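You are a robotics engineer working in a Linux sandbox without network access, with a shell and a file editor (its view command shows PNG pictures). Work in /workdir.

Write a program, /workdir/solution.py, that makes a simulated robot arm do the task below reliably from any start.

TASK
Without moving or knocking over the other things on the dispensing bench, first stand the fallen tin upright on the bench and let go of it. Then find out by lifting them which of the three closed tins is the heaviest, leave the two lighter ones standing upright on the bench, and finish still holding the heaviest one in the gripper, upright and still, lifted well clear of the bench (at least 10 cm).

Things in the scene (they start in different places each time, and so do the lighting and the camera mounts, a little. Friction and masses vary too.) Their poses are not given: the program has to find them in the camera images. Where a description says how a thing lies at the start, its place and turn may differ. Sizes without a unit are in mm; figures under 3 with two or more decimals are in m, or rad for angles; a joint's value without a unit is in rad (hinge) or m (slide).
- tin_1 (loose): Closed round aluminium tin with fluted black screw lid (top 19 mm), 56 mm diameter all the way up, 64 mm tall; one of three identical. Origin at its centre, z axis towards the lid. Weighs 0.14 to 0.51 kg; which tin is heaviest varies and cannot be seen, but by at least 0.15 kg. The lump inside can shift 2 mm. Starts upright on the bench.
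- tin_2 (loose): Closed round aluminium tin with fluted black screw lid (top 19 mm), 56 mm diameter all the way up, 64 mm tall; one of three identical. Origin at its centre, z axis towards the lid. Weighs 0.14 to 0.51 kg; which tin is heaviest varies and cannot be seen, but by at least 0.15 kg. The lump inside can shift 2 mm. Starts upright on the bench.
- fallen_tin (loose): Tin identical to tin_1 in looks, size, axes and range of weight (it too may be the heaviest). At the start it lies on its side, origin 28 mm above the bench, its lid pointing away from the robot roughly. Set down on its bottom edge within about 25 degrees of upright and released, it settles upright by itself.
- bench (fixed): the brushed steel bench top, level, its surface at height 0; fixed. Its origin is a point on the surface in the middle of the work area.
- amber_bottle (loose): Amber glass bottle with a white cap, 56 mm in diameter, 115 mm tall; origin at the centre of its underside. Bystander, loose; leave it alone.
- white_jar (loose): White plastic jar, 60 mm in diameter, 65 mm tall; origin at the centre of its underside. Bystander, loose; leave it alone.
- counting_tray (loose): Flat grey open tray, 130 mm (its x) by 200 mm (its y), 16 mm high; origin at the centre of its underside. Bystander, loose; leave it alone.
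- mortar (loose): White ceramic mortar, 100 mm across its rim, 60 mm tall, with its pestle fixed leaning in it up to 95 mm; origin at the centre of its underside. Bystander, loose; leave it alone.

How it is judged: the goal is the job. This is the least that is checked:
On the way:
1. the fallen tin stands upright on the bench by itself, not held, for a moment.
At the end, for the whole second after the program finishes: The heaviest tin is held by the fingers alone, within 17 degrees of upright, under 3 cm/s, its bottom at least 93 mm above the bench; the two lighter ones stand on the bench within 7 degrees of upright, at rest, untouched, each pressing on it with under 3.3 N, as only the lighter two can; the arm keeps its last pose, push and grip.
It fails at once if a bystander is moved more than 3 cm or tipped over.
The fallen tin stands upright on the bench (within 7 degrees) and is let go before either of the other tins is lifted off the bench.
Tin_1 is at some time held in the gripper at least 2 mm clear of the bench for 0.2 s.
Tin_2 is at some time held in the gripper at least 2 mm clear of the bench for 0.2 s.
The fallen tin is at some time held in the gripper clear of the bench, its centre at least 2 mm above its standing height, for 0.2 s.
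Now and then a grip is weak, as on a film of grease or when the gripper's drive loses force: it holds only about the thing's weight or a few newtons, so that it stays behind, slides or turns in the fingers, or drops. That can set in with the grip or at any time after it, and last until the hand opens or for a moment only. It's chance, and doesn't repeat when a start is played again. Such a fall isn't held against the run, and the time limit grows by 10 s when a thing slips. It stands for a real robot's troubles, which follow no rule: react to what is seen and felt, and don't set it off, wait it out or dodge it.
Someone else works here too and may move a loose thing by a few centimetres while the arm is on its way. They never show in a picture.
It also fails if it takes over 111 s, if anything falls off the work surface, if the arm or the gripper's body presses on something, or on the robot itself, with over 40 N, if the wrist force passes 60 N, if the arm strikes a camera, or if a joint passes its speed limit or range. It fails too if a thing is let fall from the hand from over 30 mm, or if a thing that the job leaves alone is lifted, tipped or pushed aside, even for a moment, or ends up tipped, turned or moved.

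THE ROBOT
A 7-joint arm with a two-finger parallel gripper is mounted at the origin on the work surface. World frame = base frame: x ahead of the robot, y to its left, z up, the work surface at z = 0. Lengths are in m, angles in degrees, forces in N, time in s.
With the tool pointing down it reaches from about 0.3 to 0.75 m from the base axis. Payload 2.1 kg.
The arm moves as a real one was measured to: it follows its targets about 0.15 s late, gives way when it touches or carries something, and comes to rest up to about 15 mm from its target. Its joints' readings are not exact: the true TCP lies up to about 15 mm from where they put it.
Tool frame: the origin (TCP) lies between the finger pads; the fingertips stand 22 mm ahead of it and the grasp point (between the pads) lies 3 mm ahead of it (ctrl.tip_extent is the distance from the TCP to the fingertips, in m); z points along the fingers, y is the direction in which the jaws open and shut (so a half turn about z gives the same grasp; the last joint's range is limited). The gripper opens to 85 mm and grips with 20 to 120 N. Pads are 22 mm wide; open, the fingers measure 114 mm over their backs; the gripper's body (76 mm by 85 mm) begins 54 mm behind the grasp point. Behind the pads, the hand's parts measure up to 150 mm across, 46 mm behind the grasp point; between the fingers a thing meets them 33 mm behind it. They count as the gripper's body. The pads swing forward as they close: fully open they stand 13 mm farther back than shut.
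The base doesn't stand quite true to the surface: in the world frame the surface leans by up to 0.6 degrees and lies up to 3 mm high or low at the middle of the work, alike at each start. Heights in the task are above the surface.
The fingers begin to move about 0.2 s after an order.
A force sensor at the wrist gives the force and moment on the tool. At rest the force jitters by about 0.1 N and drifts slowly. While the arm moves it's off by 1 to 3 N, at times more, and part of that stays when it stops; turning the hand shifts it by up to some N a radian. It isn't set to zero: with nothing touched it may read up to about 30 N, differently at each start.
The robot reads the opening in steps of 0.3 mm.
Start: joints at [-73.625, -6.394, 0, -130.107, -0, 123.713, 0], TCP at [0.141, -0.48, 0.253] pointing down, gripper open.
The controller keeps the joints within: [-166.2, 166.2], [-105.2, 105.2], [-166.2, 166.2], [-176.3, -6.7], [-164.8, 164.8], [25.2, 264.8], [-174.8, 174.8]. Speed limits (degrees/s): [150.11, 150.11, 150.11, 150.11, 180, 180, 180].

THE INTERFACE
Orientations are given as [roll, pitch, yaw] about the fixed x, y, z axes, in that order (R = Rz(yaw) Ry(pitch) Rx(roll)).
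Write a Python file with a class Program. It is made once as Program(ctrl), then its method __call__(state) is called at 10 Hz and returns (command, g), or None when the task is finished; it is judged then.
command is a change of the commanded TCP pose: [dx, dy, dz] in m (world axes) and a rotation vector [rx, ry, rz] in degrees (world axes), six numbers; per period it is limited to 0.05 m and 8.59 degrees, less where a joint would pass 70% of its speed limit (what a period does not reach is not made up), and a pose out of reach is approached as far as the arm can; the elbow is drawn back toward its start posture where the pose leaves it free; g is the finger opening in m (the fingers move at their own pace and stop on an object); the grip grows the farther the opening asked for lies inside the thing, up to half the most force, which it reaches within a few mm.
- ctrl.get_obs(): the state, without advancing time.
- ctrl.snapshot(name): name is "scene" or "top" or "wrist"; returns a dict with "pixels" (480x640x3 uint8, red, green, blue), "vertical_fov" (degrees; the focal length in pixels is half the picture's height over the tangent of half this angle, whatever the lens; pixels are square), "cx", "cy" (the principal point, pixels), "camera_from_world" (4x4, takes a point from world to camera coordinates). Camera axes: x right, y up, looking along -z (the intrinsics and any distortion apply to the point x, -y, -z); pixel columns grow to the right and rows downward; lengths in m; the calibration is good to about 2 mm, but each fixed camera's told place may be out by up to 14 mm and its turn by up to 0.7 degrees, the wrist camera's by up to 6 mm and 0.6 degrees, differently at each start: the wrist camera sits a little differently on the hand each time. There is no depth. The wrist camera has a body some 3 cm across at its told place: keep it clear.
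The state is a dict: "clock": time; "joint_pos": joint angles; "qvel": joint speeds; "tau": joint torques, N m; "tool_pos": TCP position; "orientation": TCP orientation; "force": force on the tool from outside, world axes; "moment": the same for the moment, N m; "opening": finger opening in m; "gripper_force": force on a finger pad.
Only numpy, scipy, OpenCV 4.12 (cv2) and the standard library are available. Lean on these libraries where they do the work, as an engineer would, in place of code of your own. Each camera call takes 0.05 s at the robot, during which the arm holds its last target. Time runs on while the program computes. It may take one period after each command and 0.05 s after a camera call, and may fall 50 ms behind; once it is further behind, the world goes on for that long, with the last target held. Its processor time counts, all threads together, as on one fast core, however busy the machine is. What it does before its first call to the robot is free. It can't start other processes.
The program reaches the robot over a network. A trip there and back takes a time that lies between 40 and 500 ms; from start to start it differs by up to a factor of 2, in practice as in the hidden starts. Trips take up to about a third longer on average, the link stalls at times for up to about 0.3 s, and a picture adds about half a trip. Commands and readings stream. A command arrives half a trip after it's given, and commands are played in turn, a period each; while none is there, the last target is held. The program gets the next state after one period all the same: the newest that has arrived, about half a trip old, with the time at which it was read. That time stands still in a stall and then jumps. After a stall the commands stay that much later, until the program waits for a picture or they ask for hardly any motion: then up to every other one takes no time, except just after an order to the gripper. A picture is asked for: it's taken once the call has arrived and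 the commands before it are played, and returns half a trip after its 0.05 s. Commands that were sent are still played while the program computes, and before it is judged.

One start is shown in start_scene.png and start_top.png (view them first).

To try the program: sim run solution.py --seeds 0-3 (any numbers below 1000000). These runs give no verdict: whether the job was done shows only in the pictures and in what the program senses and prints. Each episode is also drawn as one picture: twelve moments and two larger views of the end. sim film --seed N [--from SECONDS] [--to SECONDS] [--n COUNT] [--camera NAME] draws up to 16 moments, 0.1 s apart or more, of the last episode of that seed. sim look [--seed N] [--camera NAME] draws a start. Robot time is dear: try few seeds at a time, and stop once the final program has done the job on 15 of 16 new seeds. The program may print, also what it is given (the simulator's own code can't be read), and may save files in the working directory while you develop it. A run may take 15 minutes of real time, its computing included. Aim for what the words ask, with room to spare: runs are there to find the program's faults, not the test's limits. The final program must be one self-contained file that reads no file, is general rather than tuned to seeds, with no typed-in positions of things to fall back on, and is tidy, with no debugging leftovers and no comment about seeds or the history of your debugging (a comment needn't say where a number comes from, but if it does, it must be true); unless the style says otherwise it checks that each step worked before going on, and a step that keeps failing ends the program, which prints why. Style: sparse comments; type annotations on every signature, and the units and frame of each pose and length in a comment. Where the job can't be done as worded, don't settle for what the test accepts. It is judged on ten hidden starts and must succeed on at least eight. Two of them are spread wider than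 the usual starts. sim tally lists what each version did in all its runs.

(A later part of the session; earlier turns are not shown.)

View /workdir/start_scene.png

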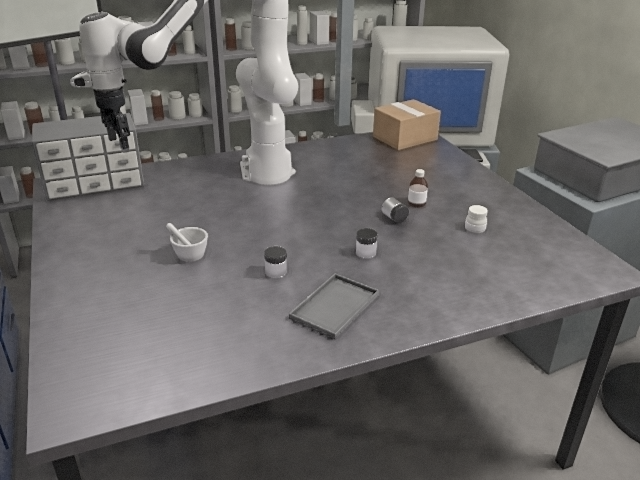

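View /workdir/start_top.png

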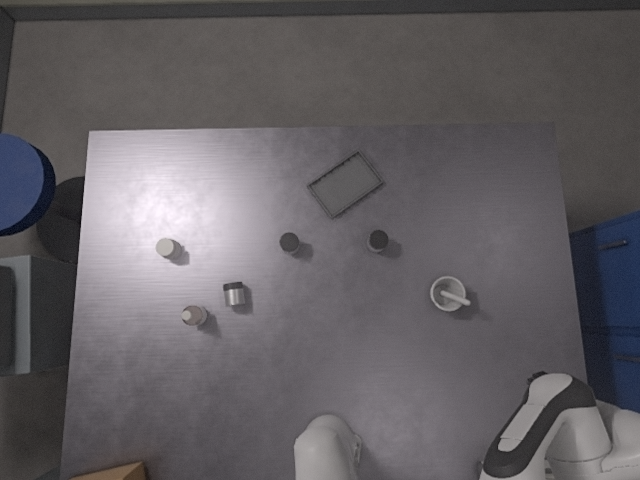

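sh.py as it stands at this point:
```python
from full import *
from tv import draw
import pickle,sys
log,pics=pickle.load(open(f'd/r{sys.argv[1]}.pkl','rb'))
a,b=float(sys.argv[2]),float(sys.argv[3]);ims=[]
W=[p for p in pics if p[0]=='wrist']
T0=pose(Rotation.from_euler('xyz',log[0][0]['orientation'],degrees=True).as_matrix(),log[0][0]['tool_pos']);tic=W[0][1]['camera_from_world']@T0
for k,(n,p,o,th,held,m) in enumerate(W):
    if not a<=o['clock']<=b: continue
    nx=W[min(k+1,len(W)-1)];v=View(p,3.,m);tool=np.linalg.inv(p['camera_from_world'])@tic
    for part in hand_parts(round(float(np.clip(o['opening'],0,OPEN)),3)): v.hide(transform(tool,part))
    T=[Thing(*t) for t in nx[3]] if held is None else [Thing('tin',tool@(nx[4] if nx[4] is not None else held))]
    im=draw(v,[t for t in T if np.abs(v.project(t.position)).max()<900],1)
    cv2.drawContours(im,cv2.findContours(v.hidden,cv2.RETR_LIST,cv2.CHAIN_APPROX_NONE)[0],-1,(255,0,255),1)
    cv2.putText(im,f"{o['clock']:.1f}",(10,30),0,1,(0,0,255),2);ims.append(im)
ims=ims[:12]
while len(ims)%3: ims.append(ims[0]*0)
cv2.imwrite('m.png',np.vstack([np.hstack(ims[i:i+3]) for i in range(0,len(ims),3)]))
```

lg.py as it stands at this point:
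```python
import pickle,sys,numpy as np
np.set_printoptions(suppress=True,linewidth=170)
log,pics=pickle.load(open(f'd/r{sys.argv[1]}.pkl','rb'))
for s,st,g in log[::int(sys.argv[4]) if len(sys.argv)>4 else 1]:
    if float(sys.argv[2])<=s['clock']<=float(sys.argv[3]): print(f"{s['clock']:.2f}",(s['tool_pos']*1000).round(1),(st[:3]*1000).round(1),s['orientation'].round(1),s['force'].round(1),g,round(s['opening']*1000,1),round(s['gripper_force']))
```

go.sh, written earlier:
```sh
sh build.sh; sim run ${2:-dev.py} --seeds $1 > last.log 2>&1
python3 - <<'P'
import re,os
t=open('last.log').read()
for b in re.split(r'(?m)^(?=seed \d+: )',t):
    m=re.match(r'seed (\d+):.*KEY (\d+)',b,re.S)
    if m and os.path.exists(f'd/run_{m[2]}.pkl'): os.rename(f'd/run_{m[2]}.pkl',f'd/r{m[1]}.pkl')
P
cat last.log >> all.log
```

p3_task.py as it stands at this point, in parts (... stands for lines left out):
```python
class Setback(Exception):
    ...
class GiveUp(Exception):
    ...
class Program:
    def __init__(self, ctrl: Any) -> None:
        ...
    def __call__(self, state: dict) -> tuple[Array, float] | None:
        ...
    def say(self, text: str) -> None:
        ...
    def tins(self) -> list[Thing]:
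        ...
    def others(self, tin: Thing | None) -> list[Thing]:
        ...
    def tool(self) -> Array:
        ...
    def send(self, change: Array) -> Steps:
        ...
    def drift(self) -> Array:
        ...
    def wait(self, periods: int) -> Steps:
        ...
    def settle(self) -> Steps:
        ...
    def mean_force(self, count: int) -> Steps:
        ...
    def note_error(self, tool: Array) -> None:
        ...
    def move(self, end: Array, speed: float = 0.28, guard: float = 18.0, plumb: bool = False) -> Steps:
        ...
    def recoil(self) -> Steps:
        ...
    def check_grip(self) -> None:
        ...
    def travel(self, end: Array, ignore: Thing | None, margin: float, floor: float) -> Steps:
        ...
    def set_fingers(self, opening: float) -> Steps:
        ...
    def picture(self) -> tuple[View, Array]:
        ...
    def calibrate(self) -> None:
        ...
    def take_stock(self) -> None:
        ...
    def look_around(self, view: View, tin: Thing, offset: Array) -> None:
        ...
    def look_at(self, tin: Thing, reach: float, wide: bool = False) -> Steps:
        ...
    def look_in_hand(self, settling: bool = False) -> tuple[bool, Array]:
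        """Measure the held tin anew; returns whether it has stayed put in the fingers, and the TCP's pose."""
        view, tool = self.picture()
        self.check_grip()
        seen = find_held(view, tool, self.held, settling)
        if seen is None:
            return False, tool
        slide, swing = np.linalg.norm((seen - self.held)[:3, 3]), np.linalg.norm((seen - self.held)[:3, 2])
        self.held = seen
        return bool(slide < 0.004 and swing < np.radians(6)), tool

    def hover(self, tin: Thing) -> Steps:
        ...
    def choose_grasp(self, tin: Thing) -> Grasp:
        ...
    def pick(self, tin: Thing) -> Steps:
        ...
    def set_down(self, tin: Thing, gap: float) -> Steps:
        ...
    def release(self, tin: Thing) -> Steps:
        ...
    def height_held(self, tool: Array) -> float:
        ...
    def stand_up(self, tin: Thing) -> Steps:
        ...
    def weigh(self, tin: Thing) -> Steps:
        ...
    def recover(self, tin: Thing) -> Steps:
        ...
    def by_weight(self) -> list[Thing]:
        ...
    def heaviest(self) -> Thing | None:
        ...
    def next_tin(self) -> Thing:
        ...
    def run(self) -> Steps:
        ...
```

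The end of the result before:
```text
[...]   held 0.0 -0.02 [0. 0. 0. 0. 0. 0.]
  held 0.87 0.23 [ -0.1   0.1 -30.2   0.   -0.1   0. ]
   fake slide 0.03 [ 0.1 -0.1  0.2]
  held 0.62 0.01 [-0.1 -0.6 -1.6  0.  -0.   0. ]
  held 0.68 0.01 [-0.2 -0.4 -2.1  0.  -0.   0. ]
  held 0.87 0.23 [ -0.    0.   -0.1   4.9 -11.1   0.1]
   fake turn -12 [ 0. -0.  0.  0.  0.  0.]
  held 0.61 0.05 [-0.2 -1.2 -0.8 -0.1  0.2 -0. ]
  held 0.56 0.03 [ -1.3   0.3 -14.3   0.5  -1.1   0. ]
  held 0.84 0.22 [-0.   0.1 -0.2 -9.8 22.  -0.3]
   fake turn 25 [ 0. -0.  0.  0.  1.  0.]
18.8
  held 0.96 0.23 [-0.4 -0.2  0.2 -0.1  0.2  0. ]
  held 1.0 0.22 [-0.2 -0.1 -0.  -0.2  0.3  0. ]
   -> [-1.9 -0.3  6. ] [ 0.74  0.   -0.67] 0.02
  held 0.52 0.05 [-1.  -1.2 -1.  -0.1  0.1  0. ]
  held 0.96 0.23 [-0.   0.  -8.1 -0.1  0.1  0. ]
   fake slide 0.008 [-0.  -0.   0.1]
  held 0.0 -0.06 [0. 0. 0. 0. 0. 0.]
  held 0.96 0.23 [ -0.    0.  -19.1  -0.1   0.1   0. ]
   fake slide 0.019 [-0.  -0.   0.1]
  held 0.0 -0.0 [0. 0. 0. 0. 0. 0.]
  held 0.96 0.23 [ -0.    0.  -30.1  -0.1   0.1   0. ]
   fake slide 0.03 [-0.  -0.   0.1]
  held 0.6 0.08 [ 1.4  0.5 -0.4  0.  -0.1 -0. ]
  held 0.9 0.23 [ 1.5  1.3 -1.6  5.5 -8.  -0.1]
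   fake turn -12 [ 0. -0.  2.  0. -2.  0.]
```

```bash
cd /workdir; python3 - <<'E'
def sub(s,a,b,n=1):
    assert s.count(a)>=1,a
    return s.replace(a,b)
s=open('p3_task.py').read()
s=sub(s,'''        slide, swing = np.linalg.norm((seen - self.held)[:3, 3]), np.linalg.norm((seen - self.held)[:3, 2])
''','''        slide, swing = tool[:3, :3] @ (seen - self.held)[:3, 3], np.linalg.norm((seen - self.held)[:3, 2])
''')
s=sub(s,"slide < 0.004 and swing","slide[2] > -0.004 and np.linalg.norm(slide) < 0.007 and swing")
s=sub(s,'''        return bool(slide[2]''','''        print("  inhand", (slide * 1000).round(1), round(swing * 57.3, 1), round(self.state["gripper_force"]), round(self.state["opening"] * 1000, 1))  #DBG
        return bool(slide[2]''')
open('p3_task.py','w').write(s)
E
sh go.sh 0,4,15 ; grep -v -e "  held" -e "fit " last.log
```

```text
seed 0: ran (97.38 s, 2.48 s of it while the program computed)
  peaks (forces smoothed over 0.04 s; joint_speed as a share of its limit): {'wrist_N': 13.42, 'joint_speed': 0.47}
  printed:
      nb tin 0.45 0.9 [ 1.6 -3.4 -0.1]
      nb jar 0.72 0.96 [-1.2 -0.   5. ]
      grasp [48.  0.] 0.085 0.064 0.0276 False
      miss [-3.2 -5.  -5.3]
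      inhand [-1.4 -0.2  5.3] 0.0 68 63.4
      inhand [ 0.7  1.4 -0.3] 0.0 68 63.4
     15.3 s: laying the fallen tin where it can be stood up
      place [0.401 0.231 0.026] [45.  0.]
      inhand [ 0.7  0.8 -2.6] 0.0 68 63.4
      touch 2.0 12 90.0 [  27.   14.    3. -146.   -2.  160.  -14.]
      grasp [-45. -40.] 0.085 0.056 0.0509 True
      miss [-0.2 -2.8 -6.4]
      inhand [-1.5  1.  -2.4] 0.9 64 54.2
      inhand [ 0.   0.  -0.2] 0.3 64 54.2
     32.3 s: standing the fallen tin up
      place [0.391 0.238 0.045] [-45.  49.]
      inhand [ 4.6 -4.7 -1.1] 0.1 64 53.9
      touch -0.4 13 0.9 [  52.   21.   -2. -138.  -68.  126.  153.]
      nb jar 0.46 0.81 [-2.5  1.3  2.2]
      grasp [-42.   0.] 0.085 0.056 0.068 False
      miss [-1.7  0.6 -1.2]
      inhand [ 0.6 -0.2 -0.2] 0.8 65 55.6
      inhand [-0.4  0.   0.5] 0.3 64 55.6
     51.0 s: tin 3 weighs 0.18 kg
      touch 4.3 10 0.1 [  30.   11.   -1. -144.    2.  153.   69.]
      grasp [-33.   0.] 0.085 0.056 0.0928 False
      miss [ 2.4  2.  -2.1]
      inhand [ 0.6 -0.9 -0.3] 0.8 65 55.6
      inhand [-0.6 -0.   0.6] 0.2 64 55.6
     65.0 s: tin 1 weighs 0.45 kg
      touch 0.4 11 0.2 [   8.   10.   -1. -147.    1.  157.   39.]
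      grasp [20.  0.] 0.085 0.056 0.0375 False
      miss [ 0.7  0.3 -1.6]
      inhand [ 1.7 -0.2 -0.5] 0.2 66 55.6
      inhand [-0.2 -0.2  0.4] 0.2 65 55.6
     79.5 s: tin 2 weighs 0.29 kg
      touch -0.2 12 0.3 [ -10.   37.   -0. -100.    2.  136.  -30.]
      nb tin 0.69 0.96 [-4.5 -7.  -1.8]
      grasp [16.  0.] 0.085 0.056 0.0711 False
      miss [ 0.2  0.6 -1.8]
      inhand [ 1.5 -0.  -0.5] 0.3 65 55.6
      inhand [-0.  -0.6  0.8] 0.3 64 55.6
     93.8 s: tin 1 weighs 0.47 kg
      inhand [-0.   0.1 -0. ] 0.0 64 55.6
     95.9 s: holding tin 1, the heaviest
    KEY 910254
seed 4: ran (95.73 s, 2.16 s of it while the program computed)
  peaks (forces smoothed over 0.04 s; joint_speed as a share of its limit): {'wrist_N': 9.82, 'joint_speed': 0.52}
  printed:
      nb tin 0.79 0.95 [-10.7   2.4  -0.4]
      grasp [  1. -12.] 0.085 0.056 0.0301 False
      miss [ 6.7  2.9 -4.8]
      inhand [0.9 0.7 0.3] 2.0 68 54.6
      inhand [ 0.  -0.1 -0.2] 0.1 67 54.6
     14.5 s: laying the fallen tin where it can be stood up
      place [0.543 0.047 0.041] [  5. -14.]
      inhand [ 0.1  0.7 -1.2] 0.0 67 54.6
      touch -0.8 11 90.7 [   4.   28.    1. -115.   -1.  128.    1.]
      grasp [  6. -40.] 0.085 0.056 0.0493 True
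      miss [ 1.5  2.4 -4.7]
      inhand [ 0.4 -0.  -0.6] 2.5 66 54.6
      inhand [ 0.  -0.2 -0.1] 0.1 65 54.6
     29.7 s: standing the fallen tin up
      place [0.53  0.047 0.046] [ 5. 47.]
      inhand [-0.9 -0.2  0.4] 0.0 65 54.6
      touch -2.5 15 1.2 [   5.   36.    0. -152.   -0.  236.    0.]
      nb tin 0.52 0.94 [-1.8  1.9 -1.6]
      grasp [4. 0.] 0.085 0.056 0.0752 False
      miss [-0.3  0.9 -1.4]
      inhand [ 1.4 -0.1 -1. ] 1.2 65 55.3
      inhand [-0.5 -0.1  0.6] 0.4 65 55.3
     48.6 s: tin 3 weighs 0.49 kg
      touch -0.6 12 0.4 [   6.   22.   -2. -126.    1.  146.   -1.]
      nb tin 0.6 0.87 [ 3.  -6.6  2.3]
      grasp [5. 0.] 0.085 0.056 0.0811 False
      miss [-0.4  2.2 -2.1]
      inhand [ 1.4  0.2 -2.6] 0.5 64 55.3
      inhand [-0.2 -0.1  0.7] 0.0 64 55.3
     62.8 s: tin 2 weighs 0.21 kg
      touch -2.3 14 0.3 [ 15.  38.   1. -99.  -1. 134.  10.]
      nb tin 0.43 0.89 [-0.3  1.9  0.8]
      nb mortar 0.61 0.87 [ 2.9 -9.3  3. ]
      grasp [-3.  0.] 0.085 0.056 0.0605 False
      miss [ 0.4  0.8 -2. ]
      inhand [ 1.7 -0.2 -2.7] 0.2 65 55.3
      inhand [-0.9 -0.3  1.8] 0.1 65 55.3
     78.0 s: tin 1 weighs 0.27 kg
      touch -1.0 11 0.5 [ -22.   17.   -1. -136.    2.  153.  -21.]
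      nb mortar 0.39 0.88 [0.9 3.5 2.9]
      grasp [4. 0.] 0.085 0.056 0.0763 False
      miss [-1.   0.9 -1.7]
      inhand [ 1.7  0.1 -0.9] 1.6 66 55.3
      inhand [-0.7 -0.1  0.5] 0.8 65 55.3
     92.1 s: tin 3 weighs 0.47 kg
      inhand [-0.1  0.1  0.1] 0.0 65 55.3
     94.3 s: holding tin 3, the heaviest
    KEY 545723
seed 15: ran (86.53 s, 2.41 s of it while the program computed)
  peaks (forces smoothed over 0.04 s; joint_speed as a share of its limit): {'wrist_N': 8.24, 'joint_speed': 0.64}
  printed:
      nb mortar 0.34 0.92 [-0.8  2.1  1.5]
      grasp [110.   0.] 0.085 0.064 0.0067 False
      miss [ 1.3  2.3 -1.6]
      inhand [-0.7  1.  -3.8] 0.0 68 63.4
      inhand [-0.1  1.2 -3.9] 4.3 67 63.4
     13.6 s: laying the fallen tin where it can be stood up
      place [ 0.469 -0.274  0.05 ] [105.   0.]
      inhand [ 0.  -0.1  0.7] 0.0 67 63.4
      touch -8.7 16 86.4 [ -32.   21.    2. -130.   -1.  152. -134.]
      nb tin 0.69 0.88 [ 2.7 -1.1 -3.7]
      nb mortar 0.59 0.8 [ 3.4 -0.6  2.3]
      grasp [ 14. -40.] 0.085 0.056 0.0487 True
      miss [ -2.7   7.  -10.4]
     26.0 s: the tin isn't between the pads
      nb tin 0.44 0.91 [-0.5 -1.3 -0.8]
      nb mortar 0.4 0.74 [ 1.2 -1.2  0.6]
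      grasp [ 14. -40.] 0.085 0.056 0.0508 True
      miss [-0.8 -0.4  0.4]
      inhand [-0.1  0.4  1.9] 0.0 65 54.6
      inhand [ 1.6 -0.1 -3. ] 3.2 68 54.2
     36.8 s: standing the fallen tin up
      place [ 0.46  -0.272  0.044] [15. 46.]
      inhand [-0.3 -0.  -0.1] 0.0 68 54.2
      touch -4.1 15 1.2 [ -46.   22.    7. -136.  102.  144. -151.]
      nb tin 0.69 0.85 [ 0.2  1.3 -3. ]
      nb mortar 0.57 0.79 [-1.7  1.2  3.5]
      grasp [10.  0.] 0.085 0.056 0.0485 False
      miss [-1.8  3.7 -1.4]
      inhand [ 1.5  0.2 -2.4] 0.1 64 55.6
      inhand [-0.9 -0.   1.4] 0.2 64 55.6
     55.4 s: tin 3 weighs 0.25 kg
      touch -1.3 13 0.0 [ -30.   21.   -0. -129.   -0.  150.  -39.]
      nb tin 0.51 0.96 [ 5.7 -3.5 -1.5]
      nb tin 0.7 0.94 [ 4.5 -2.2  3.4]
      grasp [9. 0.] 0.085 0.056 0.0764 False
      miss [-1.7  1.5 -4.1]
      inhand [ 1.3 -0.1 -0.9] 1.3 64 55.3
      inhand [-0.3  0.   0.2] 0.2 64 55.3
     69.3 s: tin 1 weighs 0.21 kg
      touch -1.0 11 0.7 [ -12.   14.    1. -139.   -2.  154.  -19.]
      nb tin 0.51 0.96 [0.4 2.4 1.9]
      nb tin 0.56 0.94 [ 5.  -2.6  4.3]
      grasp [10.  0.] 0.085 0.056 0.0945 False
      miss [ 0.1  1.4 -2.1]
      inhand [ 0.9 -0.3  0. ] 1.2 65 55.6
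      inhand [-0.2  0.3 -0.2] 0.0 70 54.9
     83.1 s: tin 2 weighs 0.49 kg
      inhand [ 0.1 -0.1 -2.5] 0.0 69 54.9
     85.0 s: holding tin 2, the heaviest
    KEY 347266
seed 0 drawn, picture: /workdir/pics/film_54_0.png
seed 4 drawn, picture: /workdir/pics/film_54_4.png
seed 15 drawn, picture: /workdir/pics/film_54_15.png
3 run
```

View /workdir/pics/film_54_15.png

```bash
cd /workdir; python3 sh.py 15 1 37; python3 lg.py 15 19 27 2; echo; python3 lg.py 15 30 43 2; echo; python3 lg.py 4 48 64 2
```

View /workdir/m.png

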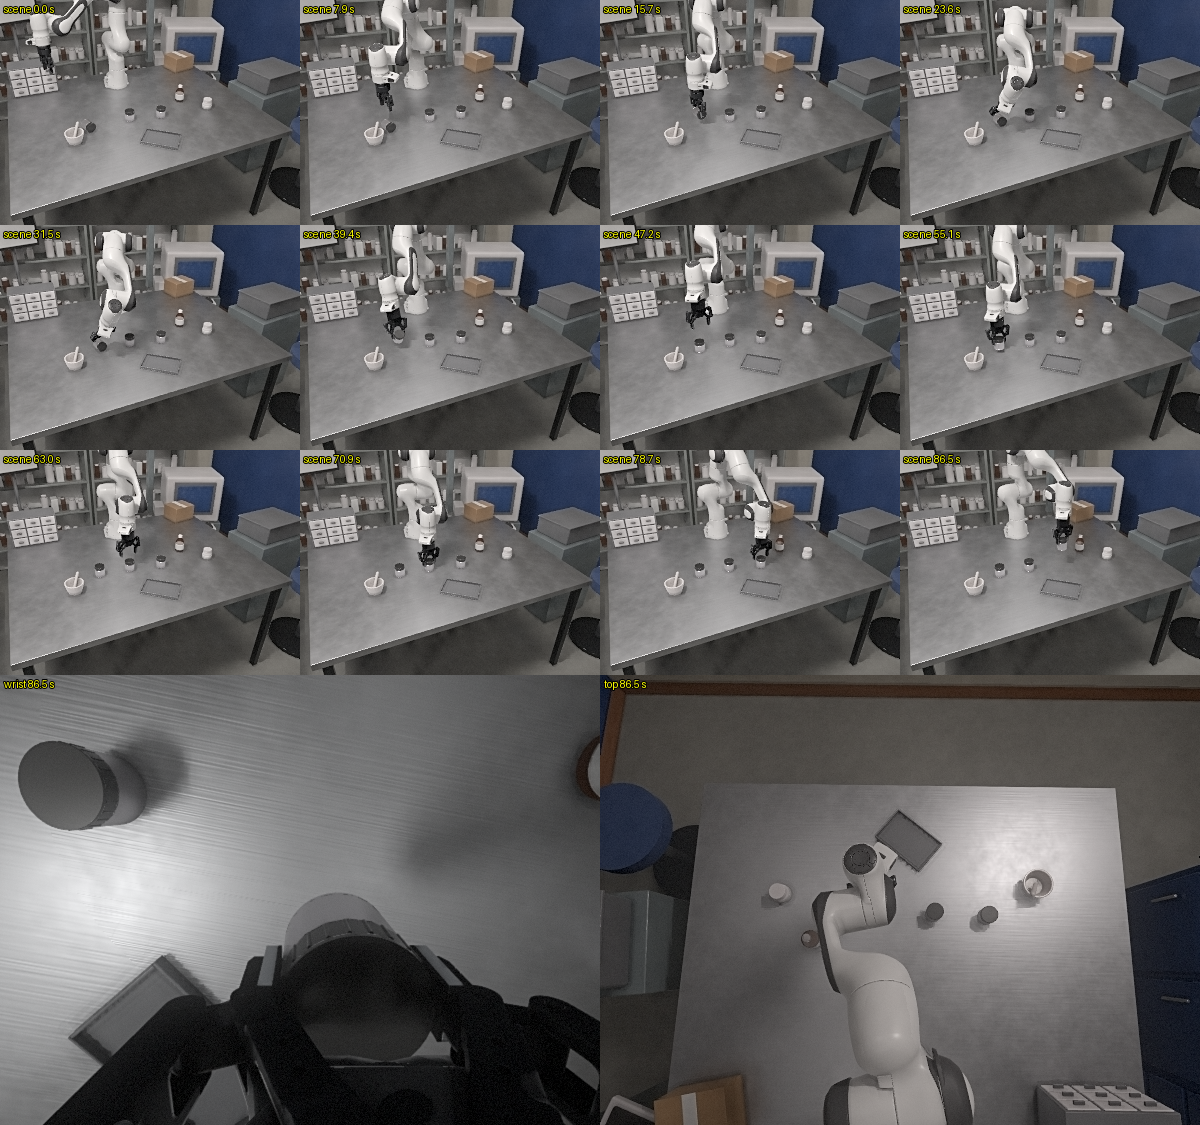

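```text
19.04 [ 476.5 -279.1  105.8] [ 469.7 -273.7  121.6] [178.1   2.1 104.7] [-1.7 -2.9  2.4] 0.085 85.1 0
19.24 [ 474.6 -277.9  123.4] [ 472.  -272.   129.2] [178.2   2.  104.6] [-2.  -2.4  3. ] 0.085 85.1 0
19.43 [ 474.2 -277.   123.6] [ 475.2 -269.6  139.8] [178.3   1.8 101.4] [-1.7 -2.3  2.4] 0.085 85.1 0
19.64 [ 477.  -274.1  127. ] [ 478.8 -266.9  151.7] [178.    1.7  91.3] [-2.1 -2.1  2.1] 0.085 85.1 0
19.84 [ 481.5 -270.8  139.1] [ 482.2 -264.2  163.1] [177.7   1.3  76.5] [-3.2 -2.6  2.9] 0.085 85.1 0
20.03 [ 485.3 -267.3  151.6] [ 484.9 -262.1  172.4] [177.7   0.8  60.4] [-2.1 -2.5  2.6] 0.085 85.1 0
20.24 [ 489.3 -264.   163.6] [ 486.6 -260.8  177.9] [177.9   0.3  42.8] [-1.8 -1.8  2.6] 0.085 85.1 0
20.44 [ 492.3 -261.8  173.1] [ 486.8 -260.6  178.7] [178.1   0.   28.3] [-2.3 -1.   1.8] 0.085 85.1 0
20.64 [ 493.8 -260.7  178.6] [ 486.8 -260.6  178.7] [178.4  -0.1  18.9] [-1.9 -1.6  2.9] 0.085 85.1 0
20.82 [ 493.8 -260.6  179.4] [ 486.8 -260.6  178.7] [178.5  -0.1  16. ] [-1.7 -1.2  2.2] 0.085 85.1 0
21.49 [ 493.7 -260.6  179.4] [ 486.8 -260.6  178.7] [178.5  -0.1  15.4] [-2.1 -1.4  2.2] 0.085 85.1 0
21.69 [ 493.2 -260.4  179.2] [ 485.7 -261.2  173.8] [178.5   0.   15.4] [-2.  -1.5  2.3] 0.085 85.1 0
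21.88 [ 491.5 -261.2  178.9] [ 482.8 -262.8  161.2] [178.7   0.2  15.2] [-2.1 -1.3  2.3] 0.085 85.1 0
22.08 [ 485.4 -261.4  177. ] [ 478.8 -264.9  144. ] [178.8   1.8  15.2] [-1.2 -1.4  2.9] 0.085 85.1 0
22.29 [ 476.2 -258.2  167.4] [ 474.5 -267.2  125.2] [178.8   6.5  15.2] [-1.8 -0.6  4.1] 0.085 85.1 0
22.49 [ 473.1 -257.8  150. ] [ 470.5 -269.3  108. ] [179.   13.3  15.1] [-1.  -1.   3.3] 0.085 85.1 0
22.69 [ 469.4 -259.3  128.9] [ 467.6 -270.7   95.4] [179.4  21.4  15.1] [-2.1 -1.6  2.1] 0.085 85.1 0
22.89 [ 465.9 -261.2  109.1] [ 466.5 -271.3   90.5] [179.8  29.2  15.2] [-1.1 -0.3  2.4] 0.085 85.1 0
23.09 [ 463.2 -264.3   94.2] [ 466.5 -271.3   90.5] [-180.    35.4   15.1] [-1.6 -0.9  2.6] 0.085 85.1 0
23.29 [ 463.2 -266.7   87.4] [ 466.5 -271.3   90.5] [-180.    38.6   15. ] [-1.6 -1.1  1.8] 0.085 85.1 0
23.78 [ 464.1 -269.2   90.3] [ 467.3 -272.8   85.7] [179.5  39.3  14.6] [-1.8 -1.3  2.5] 0.085 85.1 0
23.99 [ 464.  -269.3   90.4] [ 467.6 -273.4   83.2] [179.5  39.3  14.5] [-1.7 -0.8  2.6] 0.085 85.1 0
24.18 [ 463.9 -271.4   88.8] [ 467.6 -273.4   77.2] [179.3  39.5  14.3] [-1.8 -1.6  2.8] 0.085 85.1 0
24.39 [ 465.2 -274.1   84.8] [ 467.6 -273.4   67.5] [179.2  39.7  14.1] [-2.  -1.2  3. ] 0.085 85.1 0
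24.58 [ 465.6 -274.6   80.7] [ 467.6 -273.4   56.1] [179.2  40.   14.2] [-1.5 -1.2  2.7] 0.085 85.1 0
24.79 [ 464.3 -274.3   72.6] [ 467.6 -273.4   45.3] [179.5  40.7  14.5] [-1.5 -1.1  2.5] 0.085 85.1 0
24.99 [ 463.3 -273.9   62.4] [ 467.6 -273.4   37.2] [179.8  41.3  14.9] [-1.3 -1.1  2.9] 0.085 85.1 0
25.19 [ 464.1 -274.2   51.6] [ 467.6 -273.4   34. ] [179.8  41.4  15. ] [-1.7 -1.   2.9] 0.085 85.1 0
25.38 [ 465.3 -274.6   44. ] [ 467.6 -273.4   34. ] [179.7  41.5  15.1] [-1.9 -1.3  2.7] 0.085 85.1 0
25.59 [ 466.8 -275.    40.7] [ 467.6 -273.4   34. ] [179.6  41.6  15.1] [-1.7 -1.4  2.7] 0.085 85.1 0
26.07 [ 467.6 -275.3   41.1] [ 467.6 -273.4   34. ] [179.4  41.6  14.9] [-2.  -1.2  2.8] 0.085 85.1 0
26.27 [ 467.6 -275.2   41.1] [ 467.6 -273.4   34. ] [179.4  41.6  14.8] [-2.  -1.2  2.8] 0.085 85.1 0
26.48 [ 467.6 -275.2   41.2] [ 467.6 -273.4   38. ] [179.3  41.6  14.8] [-1.9 -1.3  2.8] 0.085 85.1 0
26.67 [ 467.6 -275.2   41.2] [ 467.6 -273.4   62.2] [179.3  41.6  14.7] [-2.  -1.1  2.7] 0.085 85.1 0
26.87 [ 468.8 -276.    42.2] [ 467.6 -273.4   91.4] [179.   41.5  14.6] [-2.2 -1.1  2.3] 0.085 85.1 0

30.03 [ 486.3 -265.5  162.2] [ 481.5 -264.1  156.7] [179.7   1.2  14.4] [-1.7 -1.2  2.2] 0.085 85.1 0
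30.23 [ 483.1 -265.1  164.3] [ 478.6 -265.4  143.7] [-179.9    0.4   14.8] [-2.4 -2.   2.7] 0.085 85.1 0
30.43 [ 483.  -260.2  160.1] [ 475.2 -267.   128. ] [-180.     1.5   15.9] [-1.8 -1.9  2.9] 0.085 85.1 0
30.63 [ 476.7 -258.   146.9] [ 471.8 -268.6  112.3] [-179.7    7.1   16.3] [-2.6 -2.5  3. ] 0.085 85.1 0
30.82 [ 474.8 -257.4  131.2] [ 468.9 -269.8   99.2] [-179.3   14.4   16.4] [-2.3 -1.5  2.9] 0.085 85.1 0
31.02 [ 472.1 -258.2  112.7] [ 467.2 -270.6   91.4] [-178.6   22.5   16.5] [-1.7 -1.1  3.2] 0.085 85.1 0
31.23 [ 469.4 -260.4   97.1] [ 467.  -270.7   90.3] [-178.1   29.6   16.6] [-2.1 -0.7  2.4] 0.085 85.1 0
31.43 [ 468.4 -262.9   87.1] [ 467.  -270.7   90.3] [-177.9   34.5   16.7] [-2.1 -1.3  2.3] 0.085 85.1 0
31.61 [ 469.2 -264.8   85.3] [ 467.  -270.6   89.7] [-177.9   36.    16.6] [-1.3 -1.2  2.4] 0.085 85.1 0
32.12 [ 469.5 -266.2   87.6] [ 467.  -270.3   84.9] [-178.2   36.3   16.3] [-1.9 -1.   2.8] 0.085 85.1 0
32.32 [ 469.1 -266.9   87.7] [ 467.  -269.8   76.9] [-178.2   36.4   16.2] [-1.6 -1.3  2.9] 0.085 85.1 0
32.52 [ 467.  -267.9   84.7] [ 467.1 -269.2   67. ] [-178.2   36.7   16.2] [-1.3 -1.   3.3] 0.085 85.1 0
32.73 [ 463.7 -267.7   76.8] [ 467.1 -268.6   56.7] [-178.    37.6   16. ] [-2.3 -1.2  2.5] 0.085 85.1 0
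32.92 [ 462.5 -267.8   68.1] [ 467.2 -268.    47.6] [-178.2   38.3   15.7] [-1.9 -0.9  2.9] 0.085 85.1 0
33.12 [ 462.7 -268.1   58.4] [ 467.2 -267.6   41. ] [-178.5   39.1   15.2] [-2.3 -1.6  2.9] 0.085 85.1 0
33.33 [ 463.9 -268.6   49. ] [ 467.2 -267.5   38.5] [-178.9   39.7   14.8] [-1.9 -1.3  3. ] 0.085 85.1 0
33.52 [ 465.7 -269.2   42.3] [ 467.2 -267.5   38.5] [-179.3   40.1   14.5] [-1.9 -1.4  3. ] 0.085 85.1 0
33.72 [ 467.5 -269.8   39.4] [ 467.2 -267.5   38.5] [-179.5   40.3   14.3] [-1.9 -1.4  2.7] 0.085 85.1 0
34.21 [ 468.3 -270.7   39.9] [ 467.2 -267.5   38.5] [-179.8   40.3   14.2] [-1.9 -1.4  2.7] 0.085 85.1 0
34.41 [ 468.4 -270.7   40. ] [ 467.2 -267.5   38.5] [-179.8   40.3   14.2] [-2.  -1.4  2.8] 0.036 85.1 0
34.60 [ 468.3 -270.9   40.1] [ 467.2 -267.5   38.5] [-179.9   40.3   14.2] [-1.9 -1.3  3. ] 0.036 85.1 0
34.80 [ 468.4 -271.    40.3] [ 467.2 -267.5   38.5] [-180.    40.4   14.1] [-1.8 -1.3  2.8] 0.036 80.7 0
35.01 [ 468.6 -271.3   41. ] [ 467.2 -267.5   38.5] [179.9  40.4  14.1] [-2.1 -1.   1.4] 0.036 54.6 65
35.49 [ 468.7 -271.2   40.7] [ 467.2 -267.5   44.7] [179.9  40.5  14.1] [-1.6 -0.9  2.8] 0.036 54.6 65
35.69 [ 468.7 -271.2   40.7] [ 467.2 -267.5   58.5] [179.9  40.5  14.1] [-1.7 -1.   2.5] 0.036 54.6 65
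35.90 [ 469.3 -271.4   41.2] [ 467.2 -267.5   72.2] [179.7  40.5  14.1] [-2.3 -0.9 -0.3] 0.036 54.6 65
36.08 [ 471.3 -271.8   48.3] [ 467.2 -267.5   78.5] [179.4  40.6  13.7] [-1.4 -1.  -0.1] 0.036 54.6 65
36.29 [ 472.8 -270.7   66.5] [ 467.2 -267.5   78.5] [179.   40.6  13.2] [-1.9 -1.3  0.7] 0.036 54.6 65
36.49 [ 473.3 -269.9   75.1] [ 467.2 -267.5   81.6] [178.9  40.6  13. ] [-1.9 -1.3  0.6] 0.036 54.6 65
37.02 [ 471.7 -269.4   74.4] [ 467.2 -267.5   95.4] [179.   40.8  13. ] [-2.  -1.4  0.4] 0.036 54.2 68
37.23 [ 471.6 -269.5   75.6] [ 467.2 -267.5   98.6] [179.   40.8  13. ] [-1.6 -1.3 -1. ] 0.036 54.2 68
37.42 [ 471.  -268.9   89.9] [ 467.  -267.6   98.6] [178.8  40.9  12.5] [-1.6 -1.2  0.2] 0.036 54.2 68
37.62 [ 469.1 -267.4  100.9] [ 466.7 -267.8   98.6] [178.7  40.6  12.3] [-1.4 -1.4  1.1] 0.036 54.2 68
37.83 [ 464.2 -266.9  101.3] [ 466.2 -268.1   98.6] [178.9  40.8  12.3] [-2.  -1.2  0.1] 0.036 54.2 68
38.03 [ 464.8 -270.1  102. ] [ 465.7 -268.4   98.6] [178.1  38.3  12.1] [-1.3 -1.3 -0.2] 0.036 54.2 68
38.22 [ 464.1 -272.8  102.7] [ 465.  -268.8   98.6] [177.8  34.1  11.8] [-1.5 -1.2  1. ] 0.036 54.2 68
38.42 [ 462.3 -275.   102.5] [ 464.4 -269.3   98.6] [178.1  27.8  11.9] [-2.2 -1.8 -0.1] 0.036 54.2 68
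38.63 [ 460.4 -276.   101.5] [ 463.6 -269.7   98.6] [178.6  20.5  12.1] [-1.6 -1.3  0.1] 0.036 54.2 68
38.83 [ 458.7 -275.6  100.3] [ 462.9 -270.2   98.6] [179.2  12.6  12.4] [-1.  -1.8  0.5] 0.036 54.2 68
39.02 [ 457.1 -274.5   99.2] [ 462.2 -270.6   98.6] [179.9   4.5  12.6] [-1.5 -1.4  0.5] 0.036 54.2 68
39.23 [ 456.  -272.3   98.3] [ 461.5 -271.    98.6] [-179.3   -4.5   12.6] [-1.7 -1.2  0.2] 0.036 54.2 68
39.42 [ 455.1 -270.6   98. ] [ 460.9 -271.4   98.6] [-178.6  -12.8   12.6] [-1.7 -1.  -0.3] 0.036 54.2 68
39.62 [ 453.4 -269.9   97.7] [ 460.4 -271.7   98.6] [-178.1  -20.8   12.4] [-1.7 -1.5 -1.1] 0.036 54.2 68
39.82 [ 451.3 -271.7   97.4] [ 460.  -271.9   98.6] [-178.3  -27.5   12.3] [-1.9 -1.3  0.1] 0.036 54.2 68
40.02 [ 448.5 -274.2   97. ] [ 459.8 -272.1   98.6] [-179.3  -32.9   12.4] [-1.7 -1.1 -0.8] 0.036 54.2 68
40.22 [ 448.4 -273.5   98.2] [ 459.7 -272.2   98.6] [-179.1  -37.3   12.4] [-2.1 -0.9 -0.8] 0.036 54.2 68
40.42 [ 449.  -272.6   99.9] [ 459.7 -272.2   88.6] [-178.9  -40.7   12.4] [-2.2 -1.3 -0.6] 0.036 54.2 68
40.62 [ 449.5 -272.4  100.9] [ 459.7 -272.2   78.6] [-178.9  -42.    12.5] [-2.1 -1.5 -0.6] 0.036 54.2 68
40.83 [ 448.5 -270.8   95.2] [ 459.7 -272.2   78.6] [-178.9  -42.3   12.5] [-1.9 -1.   1.1] 0.036 54.2 68
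41.02 [ 444.6 -267.9   82.1] [ 459.7 -272.2   76.7] [-178.4  -42.1   12.4] [-2.3 -1.1 -1.4] 0.036 54.2 68
41.51 [ 446.6 -270.3   81.2] [ 459.7 -272.2   66.1] [-178.6  -42.3   12.4] [-1.9 -1.3 -0.2] 0.036 54.2 68
41.71 [ 447.2 -269.7   81.1] [ 459.7 -272.2   55.5] [-178.6  -42.7   12.5] [-1.8 -0.9  0.1] 0.036 54.2 68
41.91 [ 450.5 -268.    73.6] [ 459.7 -272.2   51.9] [-179.   -44.2   13.4] [-2.1 -1.2  0.6] 0.036 54.2 68
42.11 [ 456.3 -269.    59.3] [ 459.7 -272.2   48.3] [-179.4  -45.8   14.4] [-2.1 -0.8 -0.9] 0.036 54.2 68
42.31 [ 460.  -271.2   51.9] [ 459.7 -272.2   44.7] [-179.6  -46.2   14.8] [-1.7 -1.4 -1. ] 0.036 54.2 68
42.51 [ 460.5 -271.5   50.6] [ 459.7 -272.2   41.1] [-179.8  -46.3   15. ] [-2.  -1.1 -0.2] 0.036 54.2 68
42.72 [ 460.  -271.    47.8] [ 459.7 -272.2   37.5] [-179.8  -46.4   15. ] [-1.8 -1.2 -0.2] 0.036 54.2 68
42.91 [ 459.9 -271.    44.1] [ 459.7 -272.2   33.9] [-179.8  -46.4   15. ] [-1.7 -1.2 -0.3] 0.036 54.2 68

48.20 [552.3  38.4  70. ] [543.8  37.7  76.8] [-179.9    0.6    3.9] [-4.4 -0.8 -6.6] 0.036 55.3 65
48.73 [552.2  38.4  70. ] [543.8  37.7  67.2] [-179.9    0.7    3.9] [-4.3 -0.8 -6.6] 0.036 55.3 65
48.92 [552.2  38.4  70. ] [543.8  37.7  62. ] [-179.9    0.7    3.9] [-4.4 -0.8 -6.5] 0.036 55.3 65
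49.13 [549.6  38.2  67.9] [543.8  37.7  58.4] [-179.9    1.     3.9] [-4.  -0.3 -5.6] 0.036 55.3 65
49.33 [545.   37.7  60.7] [543.8  37.7  54.8] [-179.9    1.8    3.9] [-4.3 -1.  -6.1] 0.036 55.3 65
49.53 [543.1  37.5  56.9] [543.8  37.7  51.2] [-179.9    2.2    3.9] [-3.7 -1.3 -6.4] 0.036 55.3 65
49.73 [541.8  37.4  54.5] [543.8  37.7  47.6] [-179.9    2.4    3.9] [-4.3 -0.6 -6.5] 0.036 55.3 65
49.93 [541.2  37.3  51. ] [543.8  37.7  44. ] [-179.9    2.5    3.9] [-4.5 -0.8 -5.9] 0.036 55.3 65
50.13 [541.7  37.3  49.7] [543.8  37.7  45.2] [-180.     2.4    3.9] [-5.2 -1.  -2.9] 0.036 55.3 65
50.33 [541.9  37.3  49.6] [543.8  37.7  45.2] [-180.     2.4    3.8] [-6.1 -0.8  0.9] 0.085 55.3 66
50.52 [542.2  37.4  49.6] [543.8  37.7  45.2] [-180.     2.3    3.8] [-6.1 -0.8  1.1] 0.085 55.3 66
50.73 [542.3  37.3  48.9] [543.8  37.7  45.2] [-180.     2.3    3.8] [-4.6 -0.8 -2. ] 0.085 67.1 0
50.93 [542.7  37.3  48.2] [543.8  37.7  49.2] [-180.     2.2    3.8] [-4.3 -0.9 -1.8] 0.085 85.1 0
51.12 [542.7  37.3  48.2] [543.8  37.7  73.4] [-180.     2.2    3.8] [-4.2 -0.9 -1.9] 0.085 85.1 0
51.34 [543.1  37.4  48.5] [543.8  37.7 102.7] [-180.     2.1    3.8] [-4.9 -0.9 -2. ] 0.085 85.1 0
51.54 [551.7  38.3  59.8] [543.8  37.7 116.9] [-179.9    0.8    3.9] [-4.  -0.4 -2.8] 0.085 85.1 0
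51.73 [555.9  39.1  89.8] [543.8  37.7 116.9] [-179.8   -0.     3.9] [-4.  -1.3 -1.3] 0.085 85.1 0
51.94 [554.1  39.1 117. ] [543.8  37.7 116.9] [-179.7    0.     3.9] [-4.8 -0.2 -0.3] 0.085 85.1 0
52.63 [551.5  38.8 118.2] [543.8  37.7 126.9] [-179.7    0.4    3.9] [-4.4 -0.8 -1.8] 0.085 85.1 0
52.84 [551.5  38.8 118.2] [543.8  37.7 145.5] [-179.7    0.4    3.9] [-4.3 -0.7 -1.6] 0.085 85.1 0
53.03 [551.6  38.8 119.4] [543.8  37.7 155.5] [-179.7    0.3    3.9] [-4.5 -0.9 -2.1] 0.085 85.1 0
53.23 [550.2  38.6 134.5] [555.   48.2 157.3] [-179.7    0.3    3.9] [-4.7 -0.6 -2.3] 0.085 85.1 0
53.42 [547.6  38.3 152.8] [581.7  75.6 161.5] [-179.6    0.2    3.9] [-4.5 -0.8 -1.2] 0.085 85.1 0
53.63 [547.8  43.8 156.5] [613.1 113.2 166.9] [-179.6    0.1    4. ] [-4.8 -1.3 -2. ] 0.085 85.1 0
53.83 [566.3  67.6 164.6] [640.3 151.5 171.9] [-179.3   -0.7    4.5] [-5.8 -1.5 -1.7] 0.085 85.1 0
54.03 [596.5 105.3 171. ] [656.3 177.6 175.1] [-179.1   -0.9    5.1] [-4.4 -2.2 -0.7] 0.085 85.1 0
54.23 [625.5 145.1 173.7] [658.6 181.5 175.5] [-179.    -0.7    5.7] [-3.4  0.2 -2.2] 0.085 85.1 0
54.43 [645.9 175.  175.6] [658.6 181.5 175.5] [-179.1   -0.4    6.1] [-4.1 -0.  -0.8] 0.085 85.1 0
54.63 [654.2 183.7 174.5] [658.6 181.5 175.5] [-179.1    0.     6.2] [-4.4 -0.9 -1.7] 0.085 85.1 0
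55.33 [654.9 182.7 174.6] [658.6 181.5 175.5] [-179.2    0.2    6.1] [-4.5 -0.7 -1.7] 0.085 85.1 0
55.52 [655.2 182.3 174.9] [655.6 180.7 163.1] [-179.2    0.2    6.1] [-4.8 -0.7 -1.8] 0.085 85.1 0
55.71 [657.2 180.5 176.7] [649.  179.1 135.9] [-179.3    0.1    5.9] [-4.3 -0.8 -1.4] 0.085 85.1 0
55.92 [656.1 179.7 170.5] [642.4 177.4 108.6] [-179.4    0.7    5.9] [-4.5 -0.5 -0.2] 0.085 85.1 0
56.12 [647.5 177.2 144.1] [639.4 176.7  96.2] [-179.6    2.5    5.9] [-3.5 -0.7 -1.6] 0.085 85.1 0
56.31 [641.1 175.5 114.9] [639.4 176.7  96.2] [-179.7    2.8    5.8] [-5.2 -0.6 -3.1] 0.085 85.1 0
56.52 [637.  174.5  96.2] [639.4 176.7  96.2] [-179.7    2.7    5.8] [-4.9 -1.  -2.5] 0.085 85.1 0
57.07 [637.8 174.4  95.7] [638.4 178.   97.8] [-179.8    2.4    5.9] [-4.3 -1.  -1.9] 0.085 85.1 0
57.25 [637.8 174.4  95.7] [638.  178.5  97.5] [-179.8    2.4    5.9] [-4.2 -0.9 -1.7] 0.085 85.1 0
57.45 [637.6 176.   95.8] [638.  178.5  91.6] [-179.8    2.4    6. ] [-4.5 -1.1 -2.1] 0.085 85.1 0
57.66 [637.  178.9  96.1] [638.  178.5  81.8] [-179.8    2.3    6. ] [-4.4 -0.7 -1.8] 0.085 85.1 0
57.86 [636.8 179.1  95.9] [638.  178.5  70.4] [-179.9    2.3    6. ] [-3.9 -1.  -1.4] 0.085 85.1 0
58.07 [636.4 179.   88.5] [638.  178.5  59.6] [-179.9    2.4    6. ] [-4.4 -0.8 -1.3] 0.085 85.1 0
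58.26 [636.5 178.7  75.7] [638.  178.5  51.5] [-180.     2.5    6. ] [-4.6 -0.9 -1.9] 0.085 85.1 0
58.47 [636.7 178.4  64.4] [638.  178.5  48.3] [-180.     2.4    6. ] [-4.4 -1.  -1.9] 0.085 85.1 0
58.65 [636.8 178.2  56.3] [638.  178.5  48.3] [-180.     2.4    5.9] [-4.5 -0.8 -1.5] 0.085 85.1 0
58.84 [636.9 178.1  51.1] [638.  178.5  48.3] [-180.     2.3    5.9] [-4.6 -0.7 -1.7] 0.085 85.1 0
59.41 [637.2 178.1  50.6] [638.  178.5  48.3] [180.    2.3   5.9] [-4.4 -0.8 -1.4] 0.085 85.1 0
59.60 [637.2 178.1  50.6] [638.  178.5  48.3] [180.    2.3   5.9] [-4.3 -0.6 -1.4] 0.036 85.1 0
59.81 [637.2 178.   50.6] [638.  178.5  48.3] [180.    2.3   5.9] [-4.4 -0.6 -1.5] 0.036 85.1 0
60.01 [637.2 178.   50.6] [638.  178.5  48.3] [180.    2.3   6. ] [-4.3 -0.8 -1.4] 0.036 85.1 0
60.21 [637.3 177.9  50.6] [638.  178.5  48.3] [179.9   2.3   6. ] [-4.4 -0.  -1.5] 0.036 59.7 0
60.41 [638.3 178.4  51.1] [638.  178.5  49.6] [179.9   2.1   6. ] [-5.1 -0.9 -0.9] 0.036 55.3 64
60.94 [638.3 178.4  51.2] [638.  178.5  57.8] [179.9   2.1   6. ] [-4.4 -0.7 -0.2] 0.036 55.3 64
61.16 [638.3 178.4  51.2] [638.  178.5  68.8] [179.9   2.1   6. ] [-4.6 -0.7 -0.4] 0.036 55.3 64
61.36 [639.2 178.5  52. ] [638.  178.5  77. ] [179.9   2.    6. ] [-4.9 -0.6 -4.3] 0.036 55.3 64
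61.57 [643.6 179.8  61.1] [638.  178.5  78.3] [-179.9    1.1    6. ] [-3.5 -1.5 -4. ] 0.036 55.3 64
61.76 [647.4 181.   71.9] [638.  178.5  78.3] [-179.8    0.3    6. ] [-4.2 -0.7 -3.4] 0.036 55.3 64
61.96 [647.3 181.   74.8] [638.  178.5  78.3] [-179.8    0.3    6. ] [-4.3 -0.5 -3.7] 0.036 55.3 64
62.17 [647.1 180.9  74.7] [638.  178.5  78.3] [-179.9    0.4    6. ] [-4.6 -0.7 -3.4] 0.036 55.3 64
62.37 [647.1 180.9  74.7] [638.  178.5  78.3] [-179.9    0.4    6. ] [-4.4 -0.7 -3.5] 0.036 55.3 64
62.90 [647.1 180.8  74.7] [638.  178.5  67.5] [-179.9    0.4    6. ] [-4.5 -0.7 -3.4] 0.036 55.3 64
63.12 [647.1 180.8  74.6] [638.  178.5  62. ] [-179.9    0.4    6. ] [-4.3 -0.8 -3. ] 0.036 55.3 64
63.30 [643.9 179.8  71.3] [638.  178.5  58.4] [-180.     0.8    6. ] [-4.4 -1.4 -2.8] 0.036 55.3 64
63.52 [639.3 178.4  62.4] [638.  178.5  54.8] [179.9   1.6   6. ] [-4.5 -1.  -2.9] 0.036 55.3 64
63.70 [638.3 178.1  59.8] [638.  178.5  51.2] [179.8   1.9   6. ] [-4.2 -1.  -3.2] 0.036 55.3 64
63.92 [637.2 177.8  56.9] [638.  178.5  47.6] [179.8   2.1   6. ] [-4.2 -0.8 -2.5] 0.036 55.3 64
```

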